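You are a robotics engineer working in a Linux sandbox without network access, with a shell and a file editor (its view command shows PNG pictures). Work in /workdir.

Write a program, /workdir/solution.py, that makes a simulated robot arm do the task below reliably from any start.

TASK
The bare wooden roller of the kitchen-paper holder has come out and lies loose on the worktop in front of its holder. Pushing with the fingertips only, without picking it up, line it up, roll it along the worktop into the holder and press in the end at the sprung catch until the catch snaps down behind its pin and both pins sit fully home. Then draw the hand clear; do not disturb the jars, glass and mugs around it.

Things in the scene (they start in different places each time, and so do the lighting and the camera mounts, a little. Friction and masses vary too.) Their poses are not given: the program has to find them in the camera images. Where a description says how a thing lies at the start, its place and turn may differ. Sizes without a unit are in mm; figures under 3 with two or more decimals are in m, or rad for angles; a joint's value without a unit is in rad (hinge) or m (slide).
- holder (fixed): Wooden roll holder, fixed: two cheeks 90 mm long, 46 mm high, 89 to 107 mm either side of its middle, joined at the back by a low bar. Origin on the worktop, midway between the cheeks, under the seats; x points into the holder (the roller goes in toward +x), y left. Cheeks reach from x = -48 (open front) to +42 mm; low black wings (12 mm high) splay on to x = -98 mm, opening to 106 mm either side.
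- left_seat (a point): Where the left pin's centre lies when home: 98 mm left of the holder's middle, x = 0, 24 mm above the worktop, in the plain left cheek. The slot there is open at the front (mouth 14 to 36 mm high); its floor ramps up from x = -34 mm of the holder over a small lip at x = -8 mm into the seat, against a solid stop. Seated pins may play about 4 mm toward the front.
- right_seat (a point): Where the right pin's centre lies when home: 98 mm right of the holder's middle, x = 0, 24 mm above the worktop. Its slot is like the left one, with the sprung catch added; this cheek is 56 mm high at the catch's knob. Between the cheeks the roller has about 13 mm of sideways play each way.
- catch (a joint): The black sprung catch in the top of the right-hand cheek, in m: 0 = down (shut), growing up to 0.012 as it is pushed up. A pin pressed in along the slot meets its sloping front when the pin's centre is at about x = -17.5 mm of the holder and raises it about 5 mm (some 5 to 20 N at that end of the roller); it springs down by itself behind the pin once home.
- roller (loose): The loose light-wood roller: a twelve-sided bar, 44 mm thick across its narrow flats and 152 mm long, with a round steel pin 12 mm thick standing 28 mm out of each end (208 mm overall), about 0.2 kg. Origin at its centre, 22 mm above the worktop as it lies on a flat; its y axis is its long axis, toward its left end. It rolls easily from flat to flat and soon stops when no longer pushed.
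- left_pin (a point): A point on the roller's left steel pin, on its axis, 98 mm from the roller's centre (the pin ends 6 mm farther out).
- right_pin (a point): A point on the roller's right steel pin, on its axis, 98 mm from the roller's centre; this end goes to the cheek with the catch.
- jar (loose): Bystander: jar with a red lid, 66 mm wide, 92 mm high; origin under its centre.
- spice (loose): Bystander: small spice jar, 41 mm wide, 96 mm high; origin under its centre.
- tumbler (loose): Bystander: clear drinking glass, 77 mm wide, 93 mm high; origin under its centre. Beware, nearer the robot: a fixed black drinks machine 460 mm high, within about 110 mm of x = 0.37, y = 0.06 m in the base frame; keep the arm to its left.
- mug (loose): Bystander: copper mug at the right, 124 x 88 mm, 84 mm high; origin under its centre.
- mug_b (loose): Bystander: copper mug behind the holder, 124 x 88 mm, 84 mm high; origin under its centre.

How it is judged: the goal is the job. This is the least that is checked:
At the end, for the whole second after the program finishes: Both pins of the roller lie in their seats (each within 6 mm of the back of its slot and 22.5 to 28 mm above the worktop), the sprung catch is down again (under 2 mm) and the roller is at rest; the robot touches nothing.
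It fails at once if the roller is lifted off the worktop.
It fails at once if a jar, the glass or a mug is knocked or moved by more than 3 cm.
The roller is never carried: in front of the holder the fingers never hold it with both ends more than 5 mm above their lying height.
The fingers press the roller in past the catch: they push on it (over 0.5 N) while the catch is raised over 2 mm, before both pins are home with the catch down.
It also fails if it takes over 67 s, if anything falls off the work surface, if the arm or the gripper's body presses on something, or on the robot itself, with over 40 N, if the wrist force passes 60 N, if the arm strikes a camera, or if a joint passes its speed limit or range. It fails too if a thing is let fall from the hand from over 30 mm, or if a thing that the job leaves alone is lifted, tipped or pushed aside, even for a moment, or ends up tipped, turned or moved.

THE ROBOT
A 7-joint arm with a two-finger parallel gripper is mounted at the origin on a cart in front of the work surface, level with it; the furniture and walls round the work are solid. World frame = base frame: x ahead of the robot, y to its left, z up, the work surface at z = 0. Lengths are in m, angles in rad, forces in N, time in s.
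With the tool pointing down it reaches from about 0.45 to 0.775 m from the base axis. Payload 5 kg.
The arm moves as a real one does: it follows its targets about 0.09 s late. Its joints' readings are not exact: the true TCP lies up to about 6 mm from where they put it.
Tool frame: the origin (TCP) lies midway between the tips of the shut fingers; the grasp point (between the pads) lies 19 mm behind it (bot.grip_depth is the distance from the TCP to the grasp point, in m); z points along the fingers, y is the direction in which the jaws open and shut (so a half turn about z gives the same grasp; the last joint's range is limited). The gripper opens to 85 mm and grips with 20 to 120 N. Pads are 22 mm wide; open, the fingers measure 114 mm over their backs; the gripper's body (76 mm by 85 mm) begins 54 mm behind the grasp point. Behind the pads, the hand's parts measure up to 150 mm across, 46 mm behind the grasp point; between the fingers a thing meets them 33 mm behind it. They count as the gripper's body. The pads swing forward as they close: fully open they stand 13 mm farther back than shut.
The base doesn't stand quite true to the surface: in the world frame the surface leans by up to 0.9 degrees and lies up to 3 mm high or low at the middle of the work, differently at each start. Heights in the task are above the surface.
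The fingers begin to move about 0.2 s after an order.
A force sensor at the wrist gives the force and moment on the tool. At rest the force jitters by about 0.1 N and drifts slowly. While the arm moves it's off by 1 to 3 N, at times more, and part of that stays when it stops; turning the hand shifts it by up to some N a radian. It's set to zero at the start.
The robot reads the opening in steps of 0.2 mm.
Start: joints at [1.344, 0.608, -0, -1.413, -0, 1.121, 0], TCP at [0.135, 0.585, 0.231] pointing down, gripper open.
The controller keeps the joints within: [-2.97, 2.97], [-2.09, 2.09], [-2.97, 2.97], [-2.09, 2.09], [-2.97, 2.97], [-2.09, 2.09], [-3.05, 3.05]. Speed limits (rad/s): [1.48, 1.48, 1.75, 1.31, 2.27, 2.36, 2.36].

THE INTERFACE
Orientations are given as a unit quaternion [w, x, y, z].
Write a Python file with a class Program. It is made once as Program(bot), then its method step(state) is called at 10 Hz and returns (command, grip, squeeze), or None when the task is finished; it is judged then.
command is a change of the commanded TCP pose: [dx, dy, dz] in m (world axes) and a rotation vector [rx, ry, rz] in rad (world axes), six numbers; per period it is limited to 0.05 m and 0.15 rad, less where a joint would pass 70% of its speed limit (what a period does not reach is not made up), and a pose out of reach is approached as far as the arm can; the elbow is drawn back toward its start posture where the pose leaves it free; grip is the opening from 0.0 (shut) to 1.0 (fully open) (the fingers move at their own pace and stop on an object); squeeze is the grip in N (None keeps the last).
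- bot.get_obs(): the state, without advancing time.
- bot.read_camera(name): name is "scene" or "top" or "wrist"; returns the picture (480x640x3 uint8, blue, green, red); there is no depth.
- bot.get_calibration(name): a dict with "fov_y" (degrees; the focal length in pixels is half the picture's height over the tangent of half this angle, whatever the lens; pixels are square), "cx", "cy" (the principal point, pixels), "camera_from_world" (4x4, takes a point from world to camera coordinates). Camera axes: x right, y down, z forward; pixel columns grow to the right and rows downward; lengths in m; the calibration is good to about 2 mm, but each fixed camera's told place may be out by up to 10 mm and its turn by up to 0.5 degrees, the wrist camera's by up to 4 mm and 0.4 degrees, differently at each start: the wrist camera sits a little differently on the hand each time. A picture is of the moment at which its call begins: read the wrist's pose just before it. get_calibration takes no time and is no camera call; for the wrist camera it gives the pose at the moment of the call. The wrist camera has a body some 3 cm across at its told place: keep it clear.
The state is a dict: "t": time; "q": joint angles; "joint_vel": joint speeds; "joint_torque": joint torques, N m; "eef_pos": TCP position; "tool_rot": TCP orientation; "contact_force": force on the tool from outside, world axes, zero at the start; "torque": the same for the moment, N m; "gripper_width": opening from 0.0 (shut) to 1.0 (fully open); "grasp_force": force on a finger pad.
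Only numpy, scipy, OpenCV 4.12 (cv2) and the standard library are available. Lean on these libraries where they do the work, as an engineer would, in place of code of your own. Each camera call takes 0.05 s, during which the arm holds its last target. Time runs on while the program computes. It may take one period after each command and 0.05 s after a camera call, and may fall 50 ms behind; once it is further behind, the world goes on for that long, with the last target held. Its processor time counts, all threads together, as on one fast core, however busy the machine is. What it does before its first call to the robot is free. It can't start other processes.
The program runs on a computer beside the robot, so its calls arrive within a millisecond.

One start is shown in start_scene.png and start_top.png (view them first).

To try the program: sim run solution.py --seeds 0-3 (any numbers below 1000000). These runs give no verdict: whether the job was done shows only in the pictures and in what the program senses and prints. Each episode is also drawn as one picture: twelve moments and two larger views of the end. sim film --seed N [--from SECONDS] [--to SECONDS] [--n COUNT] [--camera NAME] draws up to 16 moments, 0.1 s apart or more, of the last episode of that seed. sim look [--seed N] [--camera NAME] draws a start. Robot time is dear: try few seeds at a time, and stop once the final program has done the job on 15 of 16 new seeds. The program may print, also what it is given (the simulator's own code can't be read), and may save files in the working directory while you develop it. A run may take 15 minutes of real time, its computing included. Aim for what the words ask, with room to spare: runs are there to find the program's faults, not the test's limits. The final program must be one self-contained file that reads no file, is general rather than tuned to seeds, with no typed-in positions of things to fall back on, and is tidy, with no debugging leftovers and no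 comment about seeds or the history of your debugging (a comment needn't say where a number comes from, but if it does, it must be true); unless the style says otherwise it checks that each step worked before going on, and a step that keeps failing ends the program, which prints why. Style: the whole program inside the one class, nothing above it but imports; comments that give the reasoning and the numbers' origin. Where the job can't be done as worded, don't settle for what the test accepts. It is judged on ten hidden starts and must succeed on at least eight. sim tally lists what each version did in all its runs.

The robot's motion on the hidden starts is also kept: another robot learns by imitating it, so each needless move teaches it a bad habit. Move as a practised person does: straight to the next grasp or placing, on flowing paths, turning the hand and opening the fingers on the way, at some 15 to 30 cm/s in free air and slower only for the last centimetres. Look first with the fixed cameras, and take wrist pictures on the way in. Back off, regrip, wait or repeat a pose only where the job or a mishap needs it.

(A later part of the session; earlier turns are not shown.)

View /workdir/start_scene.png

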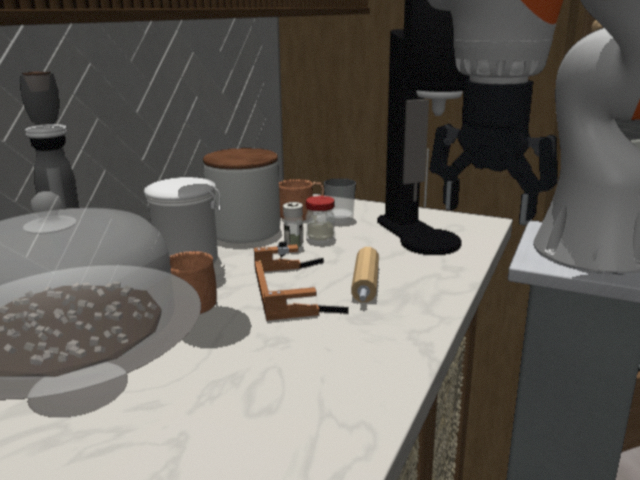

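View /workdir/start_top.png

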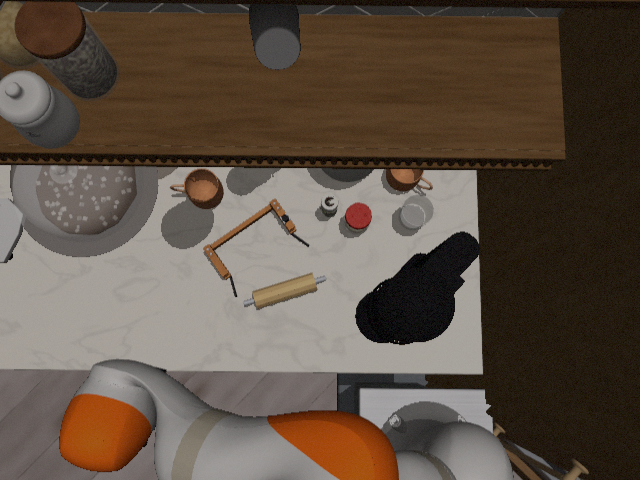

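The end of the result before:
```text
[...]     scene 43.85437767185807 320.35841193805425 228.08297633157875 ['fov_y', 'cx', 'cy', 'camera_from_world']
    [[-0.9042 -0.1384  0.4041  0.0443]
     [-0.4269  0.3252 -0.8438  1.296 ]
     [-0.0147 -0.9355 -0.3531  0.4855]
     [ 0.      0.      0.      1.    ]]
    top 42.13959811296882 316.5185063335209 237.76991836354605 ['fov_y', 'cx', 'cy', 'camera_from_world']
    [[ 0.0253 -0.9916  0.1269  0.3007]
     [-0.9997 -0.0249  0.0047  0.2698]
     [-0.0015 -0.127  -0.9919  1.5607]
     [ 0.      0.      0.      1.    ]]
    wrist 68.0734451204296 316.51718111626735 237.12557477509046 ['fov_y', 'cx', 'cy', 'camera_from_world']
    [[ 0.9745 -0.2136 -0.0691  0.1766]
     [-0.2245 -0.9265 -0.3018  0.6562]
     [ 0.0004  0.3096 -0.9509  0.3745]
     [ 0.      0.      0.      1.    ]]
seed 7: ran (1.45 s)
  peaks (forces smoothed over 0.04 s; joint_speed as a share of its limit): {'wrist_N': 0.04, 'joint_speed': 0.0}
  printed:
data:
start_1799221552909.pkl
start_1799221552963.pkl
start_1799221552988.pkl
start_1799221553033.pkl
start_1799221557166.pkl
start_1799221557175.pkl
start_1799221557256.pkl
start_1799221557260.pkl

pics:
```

```bash
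cd /workdir; cd data; mv start_1799221553033.pkl s0.pkl; mv start_1799221552988.pkl s1.pkl; mv start_1799221552963.pkl s2.pkl; mv start_1799221552909.pkl s3.pkl; mv *7260.pkl s4.pkl; mv *7166.pkl s5.pkl; mv *7175.pkl s6.pkl; mv *7256.pkl s7.pkl; cd ..
cat > util.py <<'E'
import numpy as np, cv2, pickle
def proj(c,P):
    T=np.array(c['camera_from_world']); f=240/np.tan(np.radians(c['fov_y'])/2)
    p=np.asarray(P)@T[:3,:3].T+T[:3,3]
    return p[...,:2]/p[...,2:]*f+[c['cx'],c['cy']]
def ortho(img,c,x0=0.15,x1=0.7,y0=0.05,y1=0.75,res=0.001,z=0.02):
    X,Y=np.meshgrid(np.arange(x1,x0,-res),np.arange(y1,y0,-res),indexing='ij')
    uv=proj(c,np.stack([X,Y,0*X+z],-1)).astype('f4')
    return cv2.remap(img,uv[...,0],uv[...,1],cv2.INTER_CUBIC)
E
python3 -c "
from util import *
D=[pickle.load(open(f'data/s{i}.pkl','rb')) for i in range(8)]
I=[ortho(*d['top'],res=0.0014) for d in D]
cv2.imwrite('pics/a.png',np.vstack([np.hstack(I[:4]),np.hstack(I[4:])]))
cv2.imwrite('pics/b.png',np.vstack([np.hstack([D[0]['wrist'][0],D[1]['wrist'][0]]),np.hstack([cv2.resize(D[i]['scene'][0][200:350,220:420],(640,480),interpolation=cv2.INTER_CUBIC) for i in (0,1)])]))
"
```

View /workdir/pics/a.png

View /workdir/pics/b.png

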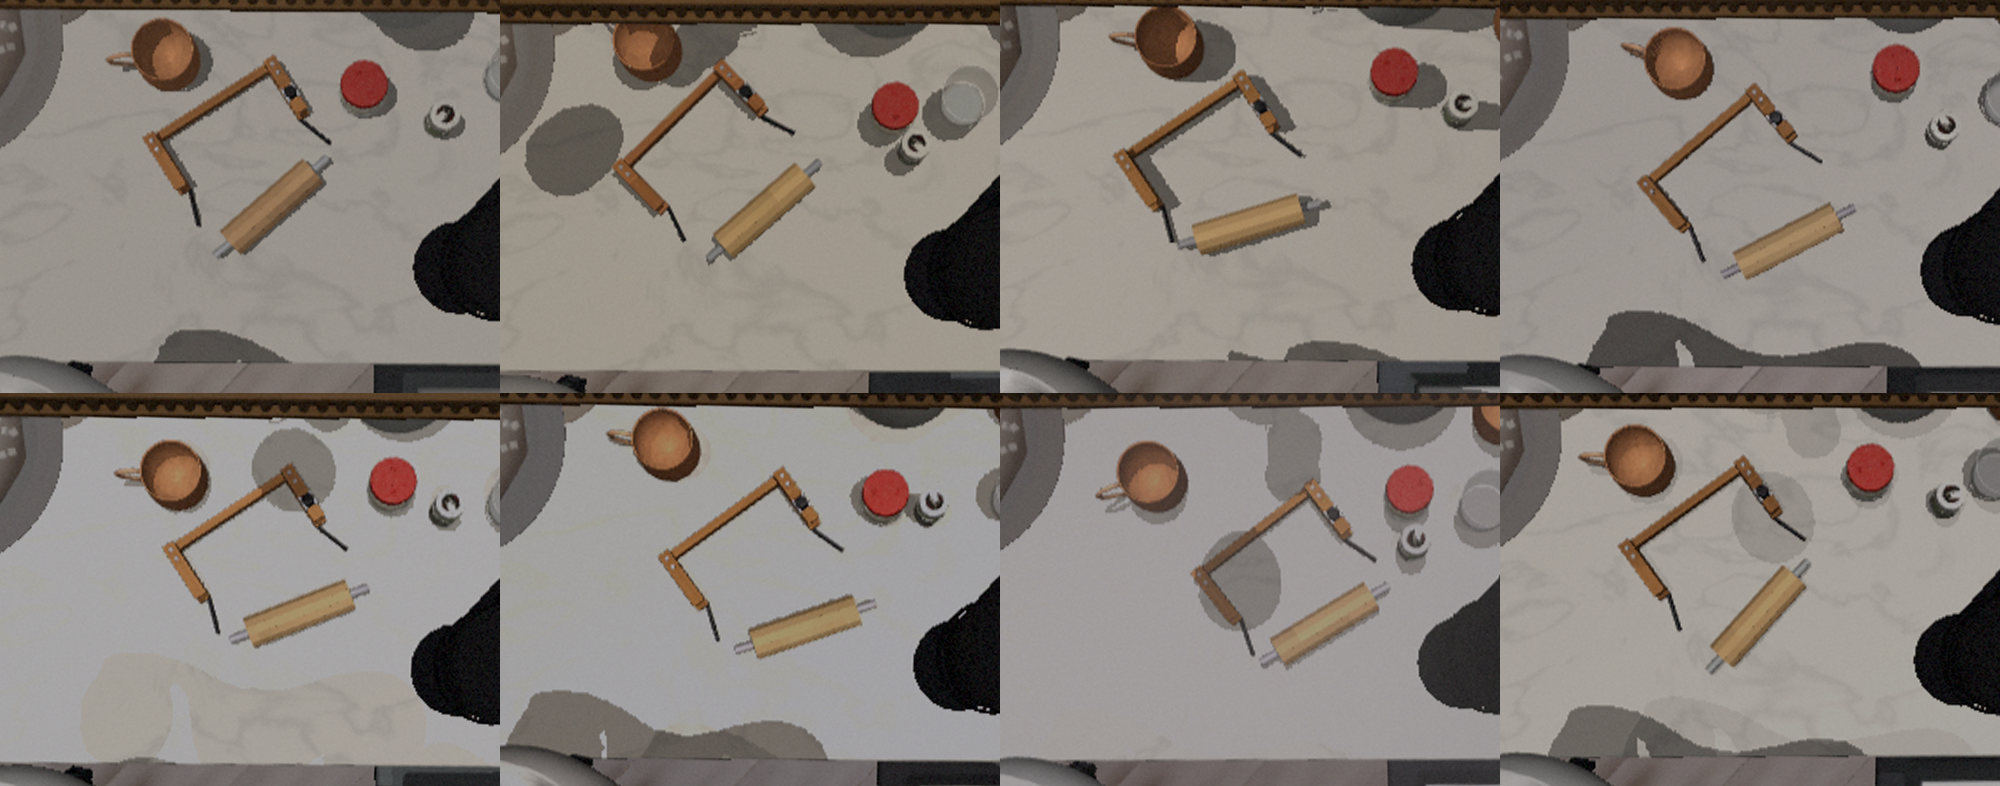

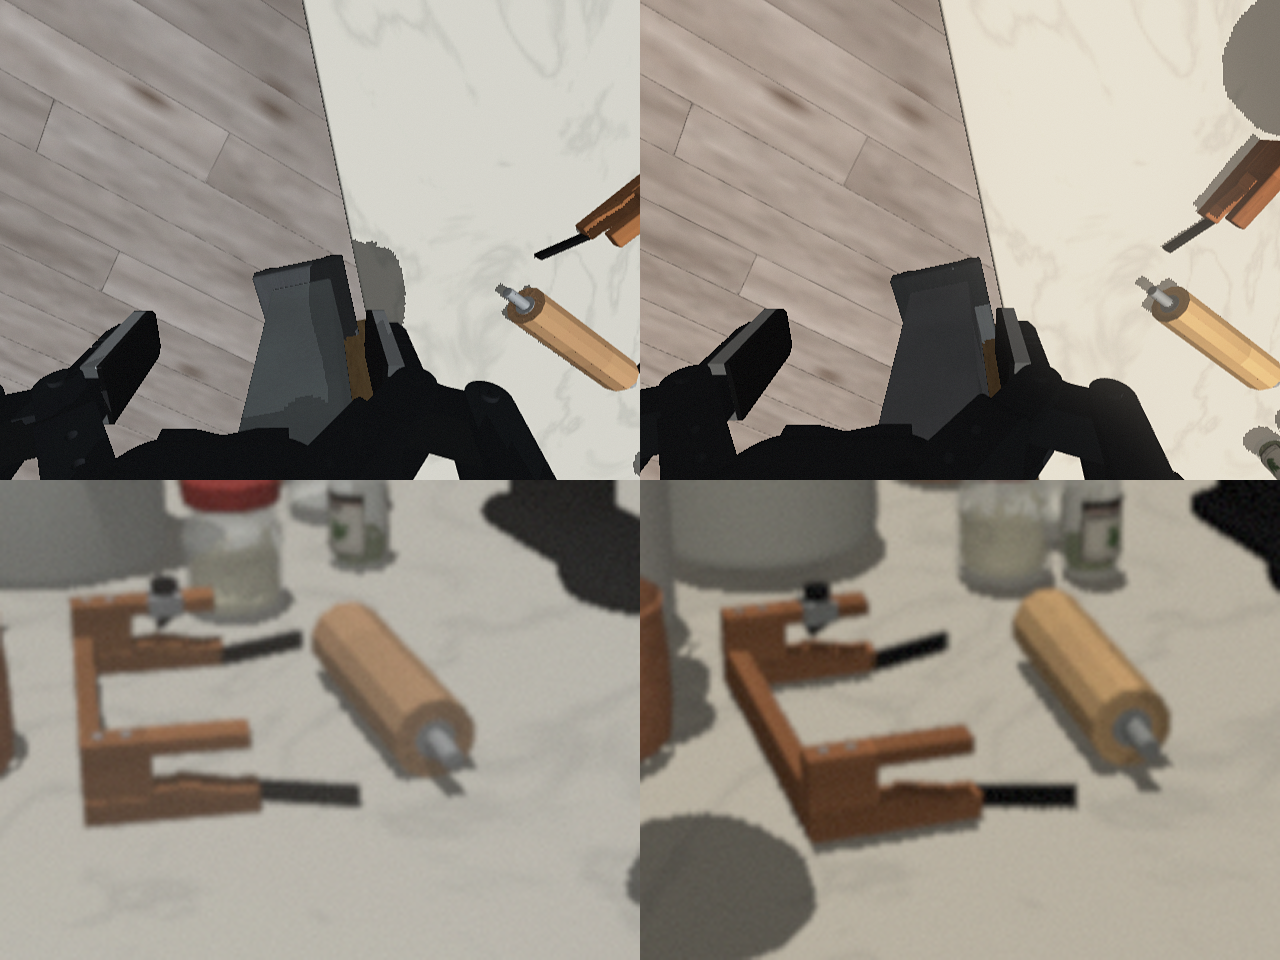

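```bash
cd /workdir; python3 -c "
from util import *
d=pickle.load(open('data/s0.pkl','rb'))
cv2.imwrite('pics/a.png',np.hstack([cv2.resize(cv2.convertScaleAbs(d[n][0],alpha=1.6),None,fx=1.5,fy=1.5) for n in ['scene','top']]))
D=[pickle.load(open(f'data/s{i}.pkl','rb')) for i in range(8)]
R=[]
for d in D:
    im=d['top'][0][170:330,170:370]; h=cv2.cvtColor(im,cv2.COLOR_BGR2HSV)
    R.append(np.vstack([im,cv2.cvtColor(h[...,1],8),cv2.applyColorMap(np.clip(h[...,0].astype(int)*10,0,255).astype('u1'),cv2.COLORMAP_JET)*(h[...,1:2]>60)]))
cv2.imwrite('pics/b.png',np.hstack(R))
"
```

View /workdir/pics/a.png

View /workdir/pics/b.png

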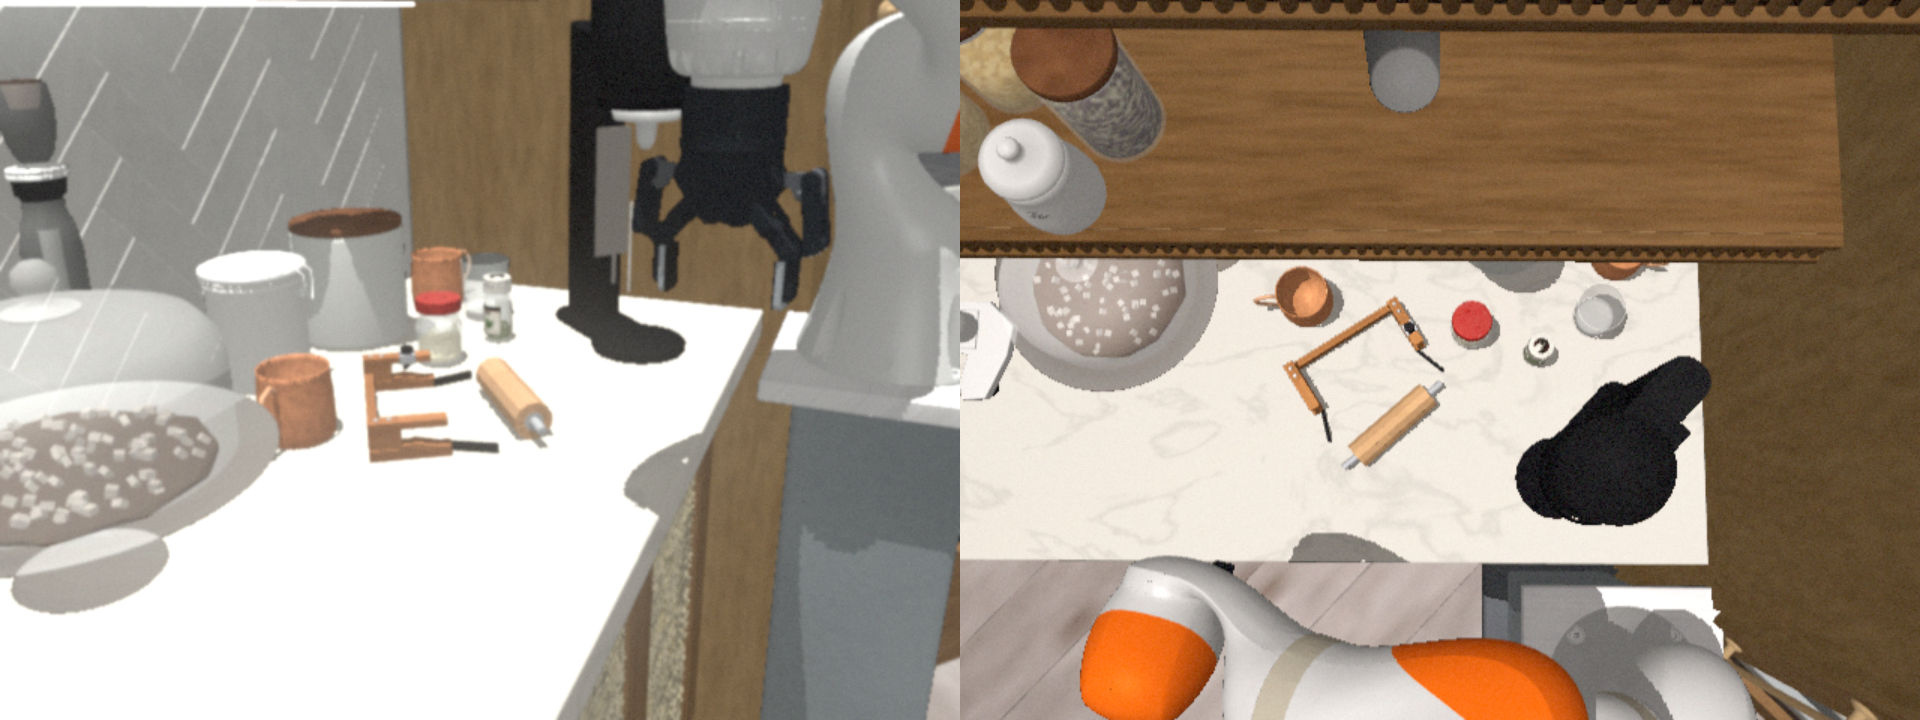

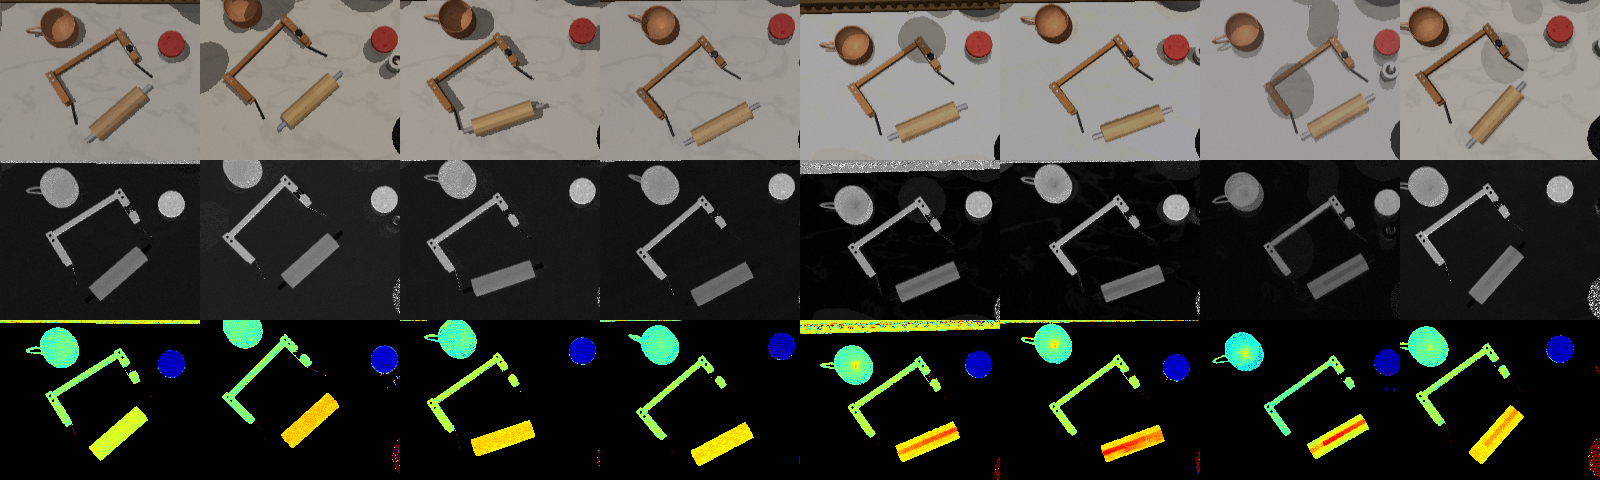

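```bash
cd /workdir; cat >> util.py <<'E'
def ray(c,uv):
    T=np.linalg.inv(c['camera_from_world']); f=240/np.tan(np.radians(c['fov_y'])/2)
    d=T[:3,:3]@np.array([(uv[0]-c['cx'])/f,(uv[1]-c['cy'])/f,1]); return T[:3,3],d/np.linalg.norm(d)
def tri(rays):
    A=sum(np.eye(3)-np.outer(d,d) for o,d in rays); b=sum((np.eye(3)-np.outer(d,d))@o for o,d in rays)
    p=np.linalg.solve(A,b); return p,[np.linalg.norm(np.cross(p-o,d)) for o,d in rays]
E
python3 -c "
from util import *
d=pickle.load(open('data/s0.pkl','rb'))
print(tri([ray(d['scene'][1],(276,3)),ray(d['top'][1],(572,173))]))
o,r=ray(d['top'][1],(250,174))
for z in (.3,.4,.5,.6): print(o+r*(z-o[2])/r[2])
I=[pickle.load(open(f'data/s{i}.pkl','rb'))['scene'][0][:100] for i in range(8)]
cv2.imwrite('pics/a.png',np.vstack(I))
d=pickle.load(open('data/s5.pkl','rb'))
"; 
```

View /workdir/pics/a.png

```text
(array([ 0.65517245, -0.11274222,  0.45736238]), [np.float64(0.09063761796491171), np.float64(0.09063761796491193)])
[0.61324089 0.43459622 0.3       ]
[0.5883125  0.42297148 0.4       ]
[0.5633841  0.41134673 0.5       ]
[0.5384557  0.39972199 0.6       ]
```

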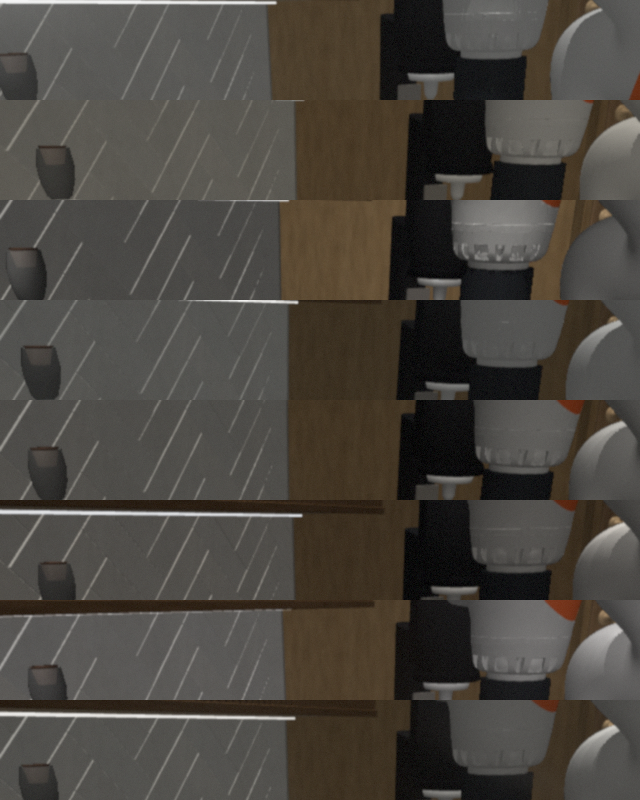

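```bash
cd /workdir; cat > vis0.py <<'E'
from util import *
def wood(img):
    f=img.astype('f4'); 
    table=np.median(f[200:330,150:400].reshape(-1,3),0)
    f=f/table
    return (f[...,2]-f[...,0])/(f[...,2]+0.15)
def coarse(img,c):
    w=wood(img); res=.002
    o=ortho(w,c,.2,.66,.1,.8,res,z=.03)
    m=(o>.17).astype('u1')
    tow=lambda p:np.array([.66-p[1]*res,.8-p[0]*res])
    out={}
    for k in cv2.findContours(m,cv2.RETR_EXTERNAL,cv2.CHAIN_APPROX_NONE)[0]:
        r=cv2.minAreaRect(k); a,b=sorted(r[1]); a*=res;b*=res
        B=np.array([tow(p) for p in cv2.boxPoints(r)]); e=max([B[1]-B[0],B[2]-B[1]],key=np.linalg.norm)
        e=e*np.sign(e[1]); yaw=np.arctan2(-e[0],e[1])
        if abs(a-.046)<.012 and abs(b-.152)<.012: out['r']=np.r_[B.mean(0),yaw]
        if abs(a-.09)<.015 and abs(b-.214)<.015: out['h']=np.r_[B.mean(0)+.003*np.array([np.cos(yaw),np.sin(yaw)]),yaw]
    return out
if __name__=='__main__':
  np.set_printoptions(precision=3,suppress=True)
  for i in range(8):
    d=pickle.load(open(f'data/s{i}.pkl','rb')); o=coarse(*d['top']); h,r=o['h'],o['r']
    c,s=np.cos(h[2]),np.sin(h[2]); v=r[:2]-h[:2]
    print(i,h,r,np.array([c*v[0]+s*v[1],-s*v[0]+c*v[1]])*1e3,np.degrees(r[2]-h[2]).round(1))
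E
python3 vis0.py
```

```text
0 [0.526 0.434 0.564] [0.41  0.37  0.719] [-131.838    7.79 ] 8.9
1 [0.509 0.485 0.772] [0.405 0.38  0.717] [-147.673   -2.622] -3.2
2 [0.504 0.475 0.588] [0.386 0.402 0.291] [-138.713    5.104] -17.0
3 [0.479 0.447 0.703] [0.362 0.346 0.475] [-154.408   -1.022] -13.1
4 [0.506 0.409 0.588] [0.391 0.332 0.359] [-138.035   -0.646] -13.1
5 [0.498 0.416 0.635] [0.373 0.323 0.322] [-155.935   -0.669] -17.9
6 [0.479 0.37  0.656] [0.377 0.296 0.545] [-125.969    2.823] -6.3
7 [0.511 0.469 0.621] [0.387 0.389 0.838] [-148.283    6.978] 12.4
```

```bash
cd /workdir; cat > exp1.py <<'E'
import numpy as np, cv2, pickle, sys
sys.path.insert(0,'/workdir')
from scipy.spatial.transform import Rotation as Rot
E
sed -n '1,$p' util.py | grep -v '^import' >> exp1.py; sed -n '2,/return out/p' vis0.py >> exp1.py
cat >> exp1.py <<'E'
class Program:
    def __init__(s,bot):
        s.bot=bot; s.st=bot.get_obs(); s.p=s.st['eef_pos'].copy(); s.R=Rot.from_quat(s.st['tool_rot'],scalar_first=True)
        s.log=[]; s.pics=[]; s.g=s.run()
    def step(s,st):
        s.st=st; s.log.append((st,s.p.copy()))
        r=next(s.g,None)
        if r is None: pickle.dump((s.log,s.pics,s.o),open('/workdir/data/e1_%d.pkl'%(s.o['h'][0]*1000),'wb')); print(s.o)
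        return r
    def pic(s,n):
        st=s.bot.get_obs(); c=s.bot.get_calibration(n); im=s.bot.read_camera(n); s.pics.append((n,im,c,st)); return im,c
    def go(s,p,R):
        c=np.r_[p-s.p,(R*s.R.inv()).as_rotvec()]; s.p=p.copy(); s.R=R; return c,1.0,None
    def move(s,p,R,n,pics=()):
        p0,R0=s.p,s.R; w=(R*R0.inv()).as_rotvec()
        for i in range(1,n+1):
            u=i/n; u=u*u*(3-2*u)
            if i in pics: s.pic('wrist')
            yield s.go(p0+(p-p0)*u,Rot.from_rotvec(w*u)*R0)
    def run(s):
        s.o=coarse(*s.pic('top')); h,r=s.o['h'],s.o['r']
        ex=np.array([np.cos(h[2]),np.sin(h[2]),0]); ey=np.array([-ex[1],ex[0],0]); H=np.r_[h[:2],0]
        R=Rot.from_euler('z',h[2])*Rot.from_euler('x',np.pi)
        x=(np.r_[r[:2],0]-H)@ex
        P=lambda x,z:H+ex*x+[0,0,z]
        yield from s.move(P(x-.06,.12),R,20,(10,14,18))
        for i in range(4): yield s.go(s.p,R)
        s.pic('wrist')
        yield from s.move(P(x-.07,.002),R,12,(4,8))
        for i in range(4): yield s.go(s.p,R)
        s.pic('wrist'); f0=s.st['contact_force'].copy(); x-=.07;k=0
        while x<-.01:
            f=s.st['contact_force']-f0
            if np.linalg.norm(f)>35: break
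            x+=.004 if x<-.075 else .001
            k+=1
            if k%4==0: s.pic('wrist')
            if k%8==0: s.pic('scene')
            yield s.go(P(x,.002),R)
        yield from s.move(P(x-.03,.01),R,6); s.pic('wrist')
        yield from s.move(P(x-.04,.1),R,8); s.pic('wrist');s.pic('scene')
E
sim run exp1.py --seeds 2; ls data pics
```

```text
seed 2: ran (15.4 s)
  peaks (forces smoothed over 0.04 s; joint_speed as a share of its limit): {'wrist_N': 34.8, 'joint_speed': 0.28}
  printed:
    {'r': array([0.38556227, 0.40186673, 0.2954409 ], dtype=float32), 'h': array([0.5043423, 0.4748949, 0.5880025], dtype=float32)}
seed 2 drawn, picture: /workdir/pics/film_9_2.png
1 run
data:
e1_504.pkl
s0.pkl
s1.pkl
s2.pkl
s3.pkl
s4.pkl
s5.pkl
s6.pkl
s7.pkl

pics:
a.png
b.png
film_9_2.png
```

View /workdir/pics/film_9_2.png

```bash
cd /workdir; python3 -c "
from util import *
np.set_printoptions(precision=1,suppress=True,linewidth=200)
log,pics,o=pickle.load(open('data/e1_504.pkl','rb')); h=o['h']
c,s=np.cos(h[2]),np.sin(h[2]); M=np.array([[c,s,0],[-s,c,0],[0,0,1]]); H=np.r_[h[:2],0]
for st,p in log[18:]: print('%.2f'%st['t'],M@(p-H)*1e3,M@(st['eef_pos']-H)*1e3,M@st['contact_force'],M@st['torque']*100,st['grasp_force'])
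W=[p[1] for p in pics if p[0]=='wrist']; print(len(W))
idx=[0,1,2,3,4,5,6,8,10,12,len(W)-3,len(W)-1]
cv2.imwrite('pics/a.png',np.vstack([np.hstack([W[i] for i in idx[j:j+3]]) for j in range(0,12,3)]))
"
```

View /workdir/pics/a.png

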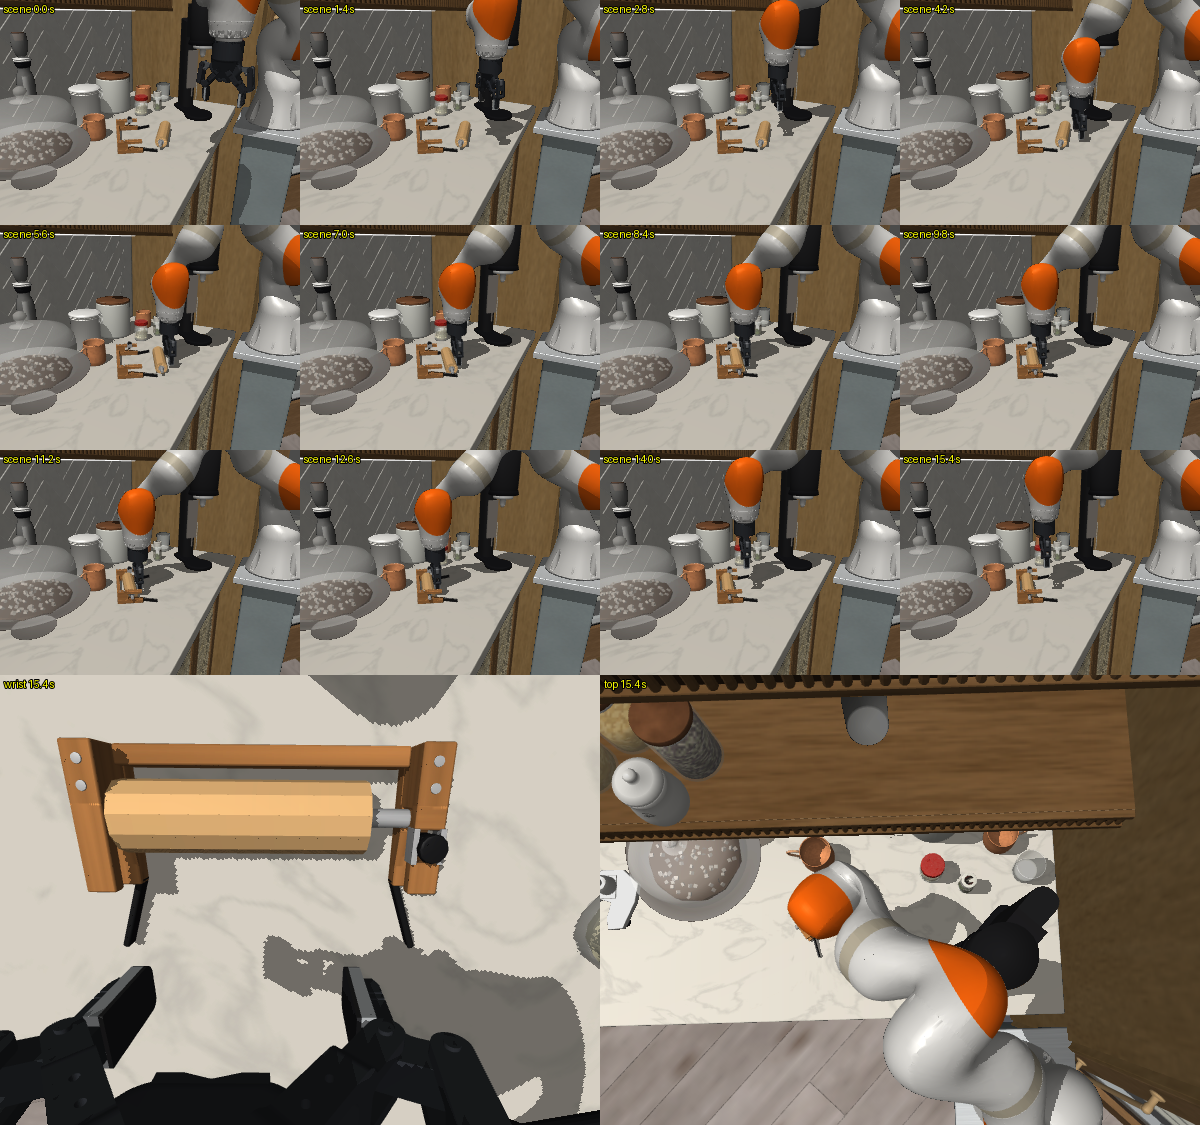

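```text
2.00 [-200.7    8.3  123.1] [-201.7   15.2  125.7] [-0.5  1.7 -0.1] [3.6 1.1 0.2] 0.0
2.10 [-199.7    2.1  120.8] [-200.5    7.1  122.7] [-0.1 -0.6 -0.4] [-2.5 -0.7 -2.4] 0.0
2.20 [-199.3   -0.   120. ] [-199.7    2.   120.7] [-0.4 -0.4 -0.2] [-3.8 -1.  -0. ] 0.0
2.30 [-199.3   -0.   120. ] [-199.4    0.2  120.1] [-0.1 -0.2  0. ] [-4.4 -1.  -2.5] 0.0
2.40 [-199.3   -0.   120. ] [-199.3   -0.   120. ] [-0.3  0.1  0.4] [0.2 1.  0.7] 0.0
2.50 [-199.3   -0.   120. ] [-199.3   -0.   120. ] [-0.4  0.3  0.1] [-1.3 -0.7 -0.2] 0.0
2.60 [-199.3   -0.   120. ] [-199.3   -0.   120. ] [-0.4 -0.   0.2] [ 0.2  1.9 -1.1] 0.0
2.75 [-199.5   -0.   117.7] [-199.3    0.   119.3] [0.3 0.2 0.4] [-1.9 -0.2  0.9] 0.0
2.85 [-200.1   -0.   111.3] [-199.6    0.   115.9] [-0.4  0.4  0.4] [ 0.1 -2.3 -1.8] 0.0
2.95 [-200.9    0.   101.6] [-200.2    0.   108.7] [-0.5 -0.4  0.8] [ 1.4  1.  -1.4] 0.0
3.10 [-201.9   -0.    89.4] [-201.1    0.    97.8] [ 0.3 -0.   0.8] [-0.1  0.1 -0.7] 0.0
3.20 [-203.1    0.    75.6] [-202.1    0.    86. ] [-0.6 -0.1  0.7] [ 1.4  0.4 -1.2] 0.0
3.30 [-204.3   -0.    61. ] [-203.3    0.    72.2] [-0.4 -0.8  0.4] [-0.1  0.4 -0.8] 0.0
3.40 [-205.6   -0.    46.4] [-204.5    0.    57.6] [-0.2 -0.1  0.1] [ 0.3  0.4 -0.7] 0.0
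3.55 [-206.7   -0.    32.6] [-205.8    0.    42.3] [ 0.5 -0.2  1.5] [-0.3 -1.6 -0.4] 0.0
3.65 [-207.8   -0.    20.4] [-206.9    0.    29.9] [-0.6 -0.6 -0.3] [0.6 0.4 0.3] 0.0
3.75 [-208.6   -0.    10.7] [-208.    -0.    18.4] [-0.6  0.3  0.5] [-1.9  1.2  1.2] 0.0
3.85 [-209.1   -0.     4.3] [-208.7   -0.     9.6] [-0.3  0.1  0.7] [0.2 0.5 1.4] 0.0
3.95 [-209.3   -0.     2. ] [-209.3   -0.     4.1] [-0.1 -0.1 -0.1] [ 0.2  0.4 -0.4] 0.0
4.05 [-209.3   -0.     2. ] [-209.4   -0.     2.2] [-0.2 -0.8 -0.3] [1.2 2.  0. ] 0.0
4.15 [-209.3   -0.     2. ] [-209.4   -0.     2. ] [-0.1 -0.3  0.2] [-0.   0.1 -1.5] 0.0
4.25 [-209.3   -0.     2. ] [-209.3   -0.     2. ] [-0.2 -0.4  0. ] [ 1.5  1.3 -1. ] 0.0
4.35 [-209.3   -0.     2. ] [-209.3   -0.     2. ] [-0.1 -0.5  0.3] [-0.3  1.2  0.1] 0.0
4.50 [-205.3   -0.     2. ] [-208.1    0.     2. ] [-0.6  0.6  0.5] [-0.1  2.7  1.3] 0.0
4.60 [-201.3   -0.     2. ] [-204.4    0.     2. ] [-0.2 -0.3  0.2] [-1.5 -0.5  1.1] 0.0
4.70 [-197.3    0.     2. ] [-200.4    0.     2. ] [-0.5 -0.6  0.4] [ 2.1 -2.2 -2. ] 0.0
4.85 [-193.3   -0.     2. ] [-196.2   -0.     2. ] [-0.6 -0.3 -0.3] [-1.7  7.  -0.7] 0.10849945854877419
4.95 [-189.3   -0.     2. ] [-192.4   -0.     2. ] [-0.6 -0.1 -0.2] [-1.9  3.2 -1.6] 0.1029940160557885
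5.05 [-185.3    0.     2. ] [-188.4   -0.     2. ] [-0.9 -0.  -0.1] [-2.5  3.1 -1.8] 0.10411865554893485
5.15 [-181.3    0.     2. ] [-184.4   -0.     2. ] [-1.  -0.5 -0.1] [-2.8  4.7 -1.5] 0.10538818515457238
5.35 [-177.3    0.     2. ] [-180.1   -0.     2. ] [-1.3  0.   0.2] [-5.2  8.1 -2.9] 0.11537699669139867
5.45 [-173.3   -0.     2. ] [-176.4   -0.     2. ] [-0.7 -0.5 -0.1] [-2.  5. -1.] 0.11262946313877364
5.55 [-169.3    0.     2. ] [-172.4   -0.     2. ] [-0.9 -0.3  0.1] [-3.   4.1 -2.3] 0.11358729563710313
5.65 [-165.3   -0.     2. ] [-168.4   -0.     2. ] [-0.4 -0.  -0.2] [-4.  3. -2.] 0.11655140013878906
5.80 [-161.3   -0.     2. ] [-164.2   -0.     2. ] [-1.  -0.4  0.2] [-3.5  7.9 -1.9] 0.12771832559224094
5.90 [-157.3   -0.     2. ] [-160.4   -0.     2. ] [-0.7 -0.1  0.2] [-5.2  6.1 -1.2] 0.12258398099220358
6.00 [-153.3   -0.     2. ] [-156.4    0.     2. ] [-0.8 -0.2  0.3] [0.  7.4 0.2] 0.21726740313170012
6.10 [-149.3   -0.     2. ] [-152.4    0.     2. ] [-0.6  0.1  0.2] [ 1.5  6.9 -1.1] 0.22374433337972732
6.30 [-145.3   -0.     2. ] [-148.2    0.     2. ] [-1.  -1.   0.2] [ 2.1 11.  -2.4] 0.25818191385042155
6.40 [-141.3    0.     2. ] [-144.4    0.     2. ] [-1.3 -0.1  0.4] [ 2.2 10.3  1.4] 0.2278164208473754
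6.50 [-137.3   -0.     2. ] [-140.4    0.     2. ] [-1.3 -0.4  0.1] [-0.4  6.1 -1.1] 0.223706515662343
6.60 [-133.3    0.     2. ] [-136.4    0.     2. ] [-1.5 -0.3  0.2] [ 0.2  8.9 -1.3] 0.22342791860864963
6.75 [-129.3   -0.     2. ] [-132.2    0.     2. ] [-0.5 -0.3  0.4] [ 0.8 10.9 -0.1] 0.25138754057479673
6.85 [-125.3    0.     2. ] [-128.4    0.     2. ] [-0.6 -0.5  0.7] [ 2.3 10.5 -1.1] 0.22741016233339906
6.95 [-121.3    0.     2. ] [-124.4    0.     2. ] [-0.6 -0.1  0.3] [-0.3  8.8  1.3] 0.22458016530435998
7.05 [-117.3    0.     2. ] [-120.4    0.     2. ] [-0.9 -0.1  0.4] [ 1.1  6.6 -0.4] 0.22397796075892984
7.25 [-113.3    0.     2. ] [-116.1    0.     2. ] [-1.9  0.1  0.4] [ 2.2 10.9  1.1] 0.25946923131414223
7.35 [-109.3    0.     2. ] [-112.4    0.     2. ] [-0.9  0.5  0.2] [ 0.2  8.8 -0.7] 0.22760299560104613
7.45 [-105.3    0.     2. ] [-108.4    0.     2. ] [-0.9 -0.3  0.2] [0.7 7.9 0.2] 0.22402371301723178
7.55 [-101.3    0.     2. ] [-104.4    0.     2. ] [-0.9 -0.3  0.7] [0.2 7.8 1.5] 0.22389559742805432
7.70 [-97.3   0.    2. ] [-100.2    0.     2. ] [-1.  -0.1  0. ] [ 2.5 10.4 -1.3] 0.24889240232369048
7.80 [-93.3   0.    2. ] [-96.4   0.    2. ] [-1.   0.1  0.5] [2.6 6.2 1.1] 0.2271592376746412
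7.90 [-89.3  -0.    2. ] [-92.4   0.    2. ] [-1.7 -0.1  0.2] [ 1.6  6.8 -0.4] 0.22379785952580278
8.00 [-85.3  -0.    2. ] [-88.4   0.    2. ] [-0.6 -0.4  0.7] [ 1.6  6.4 -0.6] 0.22407364225728088
8.20 [-81.3  -0.    2. ] [-84.1   0.    2. ] [-1.2 -0.2  0.7] [ 1.5 11.5  1.4] 0.2567170129441365
8.30 [-77.3  -0.    2. ] [-80.4   0.    2. ] [-0.6  0.3  0.5] [1.3 7.8 0.1] 0.22685063848257414
8.40 [-73.3  -0.    2. ] [-76.4   0.    2. ] [-0.4 -0.3  0.4] [-1.   7.8 -1. ] 0.22407448192097945
8.50 [-72.3  -0.    2. ] [-73.4  -0.    2. ] [-0.2 -0.6  0.2] [2.2 5.4 0.7] 0.20609664683433948
8.65 [-71.3  -0.    2. ] [-72.1  -0.    2. ] [-0.9 -0.5  0.3] [2.3 7.3 0.4] 0.23270835197763517
8.75 [-70.3   0.    2. ] [-71.1   0.    2. ] [-0.9 -0.4  0. ] [2.9 9.  0.9] 0.22438543497628416
8.85 [-69.3   0.    2. ] [-70.1   0.    2. ] [-0.7 -0.3  0.5] [ 1.   8.1 -1. ] 0.23244814332429087
8.95 [-68.3   0.    2. ] [-69.1   0.    2. ] [-0.6 -0.2  0.1] [ 1.3  9.  -1. ] 0.22480849194835173
9.15 [-67.3  -0.    2. ] [-68.1   0.    2. ] [-1.  -0.7  0.2] [ 0.7  8.7 -0.5] 0.2316383068682626
9.25 [-66.3  -0.    2. ] [-67.1   0.    2. ] [-0.9 -0.4  0.3] [-2.2 10.6 -4. ] 0.3382167920244683
9.35 [-65.3  -0.    2. ] [-66.2  -0.    2. ] [-0.8 -0.2  0.3] [-1.7 13.8 -1.2] 0.404963692635647
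9.45 [-64.3  -0.    2. ] [-65.2  -0.    2. ] [-1.3 -0.1  0.2] [-1.2 15.1 -1.7] 0.40449006293783896
9.60 [-63.3   0.    2. ] [-64.1  -0.    2. ] [-1.5 -0.4  0.3] [-1.8 14.6 -0.2] 0.4070794519793708
9.70 [-62.3   0.    2. ] [-63.2   0.    2. ] [-1.2 -0.3  0.5] [-2.1 14.1  0.5] 0.4012969350151252
9.80 [-61.3   0.    2. ] [-62.2   0.    2. ] [-1.2 -0.3  0.4] [-1.8 14.4  0.1] 0.39902702876133844
9.90 [-60.3  -0.    2. ] [-61.2  -0.    2. ] [-1.2 -0.1  0.1] [ 0.3 11.7 -0.1] 0.3980155313547584
10.10 [-59.3  -0.    2. ] [-60.1  -0.    2. ] [-0.9 -0.1 -0.4] [ 6.6  8.  -0.7] 0.1765529702799995
10.20 [-58.3  -0.    2. ] [-59.2   0.1   2. ] [-1.6  0.3  0.3] [14.3 18.3  2.5] 0.4677969311160268
10.30 [-57.3  -0.    2. ] [-58.2   0.1   2. ] [-1.3  0.4 -0.1] [16.9 17.4  0.9] 0.4892646255029831
10.40 [-56.3   0.    2. ] [-57.2   0.1   2. ] [-1.5  0.9  0.1] [20.3 18.2  2. ] 0.4859268676227657
10.55 [-55.3   0.    2. ] [-56.1   0.1   2. ] [-1.3  0.7 -0. ] [13.7 15.6  1.9] 0.4705462112906389
10.65 [-54.3   0.    2. ] [-55.2   0.1   2. ] [-1.2  0.6  0.1] [16.5 20.1  2.3] 0.5324984139588196
10.75 [-53.3   0.    2. ] [-54.2   0.1   2. ] [-1.1  0.6 -0.2] [17.9 20.7  2.1] 0.5443102931894828
10.85 [-52.3   0.    2. ] [-53.2   0.1   2. ] [-1.5  0.2  0.2] [16.  15.9  2.7] 0.45623638783581555
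11.05 [-51.3  -0.    2. ] [-52.1   0.    2. ] [-0.9 -0.2  0.1] [5.5 9.7 2.6] 0.2735200057486509
11.15 [-50.3  -0.    2. ] [-51.1   0.    2. ] [-0.5 -0.2 -0.3] [ 1.3  3.7 -0.2] 0.1160960581182735
11.25 [-49.3   0.    2. ] [-50.1   0.    2. ] [-0.5  0.2 -0.1] [-1.7 -1.  -2.4] 0.0
11.35 [-48.3   0.    2. ] [-49.1   0.    2. ] [-0.7 -0.2  0.2] [4.1 4.7 0.2] 0.130634058805299
11.50 [-47.3   0.    2. ] [-48.  -0.   2.] [-0.9 -0.4  0.1] [ 1.8  0.  -0. ] 0.015502908572671004
11.60 [-46.3   0.    2. ] [-47.1   0.    2. ] [-0.5  0.  -0.1] [-0.1 -0.2 -0.4] 0.0
11.70 [-45.3   0.    2. ] [-46.1   0.    2. ] [-0.4 -0.3 -0.1] [ 0.   1.6 -0.5] 0.0
11.80 [-44.3  -0.    2. ] [-45.1   0.    2. ] [-0.2  0.1  0.3] [ 0.8  1.2 -0.1] 0.0
12.00 [-43.3  -0.    2. ] [-44.   0.   2.] [-0.2 -0.5  0.3] [ 2.9  1.9 -1.6] 0.0
12.10 [-42.3   0.    2. ] [-43.3   0.    2. ] [-4.  -0.3  0.4] [  0.9  72.6 -20. ] 1.977742777671665
12.20 [-41.3   0.    2. ] [-42.9  -0.    1.8] [-11.   -0.1   1.1] [  0.  203.2 -39.6] 5.376149072544649
12.30 [-40.3   0.    2. ] [-42.6  -0.    1.5] [-18.6  -0.3   2.1] [ -2.3 348.5 -45.3] 9.2614786606282
12.45 [-39.3   0.    2. ] [-42.3  -0.    1.3] [-26.9  -0.7   2.8] [ -0.7 501.3 -46. ] 13.341939579695463
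12.55 [-38.3   0.    2. ] [-42.1  -0.1   1. ] [-35.1  -1.1   3.2] [  3.6 652.7 -46.2] 17.35017246566713
12.65 [-40.6   0.    2.6] [-42.2  -0.    1.1] [-27.8  -0.6   1.1] [  5.8 517.6 -41.7] 13.730463073588908
12.75 [-46.1  -0.    4.1] [-43.4   0.    2.5] [-1.4  0.  -0. ] [ 5.3 38.5 -8.9] 1.1107544519472867
12.85 [-53.3   0.    6. ] [-48.   -0.    4.5] [0.4 0.4 0.6] [ 0.6 -3.  -1. ] 0.0
12.95 [-60.6   0.    7.9] [-55.    0.    6.4] [ 0.1 -0.7  0.1] [1.9 0.9 1.9] 0.0
13.05 [-66.1  -0.    9.4] [-61.7   0.    8.2] [ 0.2 -0.   0.2] [-0.2  1.1  2.3] 0.0
13.15 [-68.3  -0.   10. ] [-66.3   0.    9.5] [-0.5 -0.3  0.4] [-1.2  1.4 -1.3] 0.0
13.30 [-68.8  -0.   13.9] [-68.5  -0.   11.2] [-0.3  0.4 -0.4] [0.8 0.7 1.2] 0.0
13.40 [-69.9   0.   24.1] [-69.3  -0.   16.7] [-0.3 -0.5 -0.9] [ 0.1 -1.8 -0.4] 0.0
13.50 [-71.5  -0.   38.5] [-70.4  -0.   27.7] [-0.  -0.4 -0.7] [-2.7  0.3 -1.7] 0.0
13.60 [-73.3  -0.   55. ] [-72.   -0.   42.5] [-0.9 -0.4 -0.5] [-0.4  0.9  1. ] 0.0
13.70 [-75.2  -0.   71.5] [-73.7   0.   58.8] [-0.9 -0.7 -0.3] [ 1.5 -2.1 -0. ] 0.0
13.80 [-76.8  -0.   85.9] [-75.4   0.   74.7] [-0.7 -0.4  0.3] [ 1.3 -0.7 -0.5] 0.0
13.90 [-77.9  -0.   96.1] [-76.8   0.   88. ] [ 0.2 -0.1  0.9] [ 0.2 -0.8 -0. ] 0.0
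14.00 [-78.3  -0.  100. ] [-77.7   0.   96.6] [-0.9 -0.3  0.7] [ 0.7 -0.8 -1.4] 0.0
26
```

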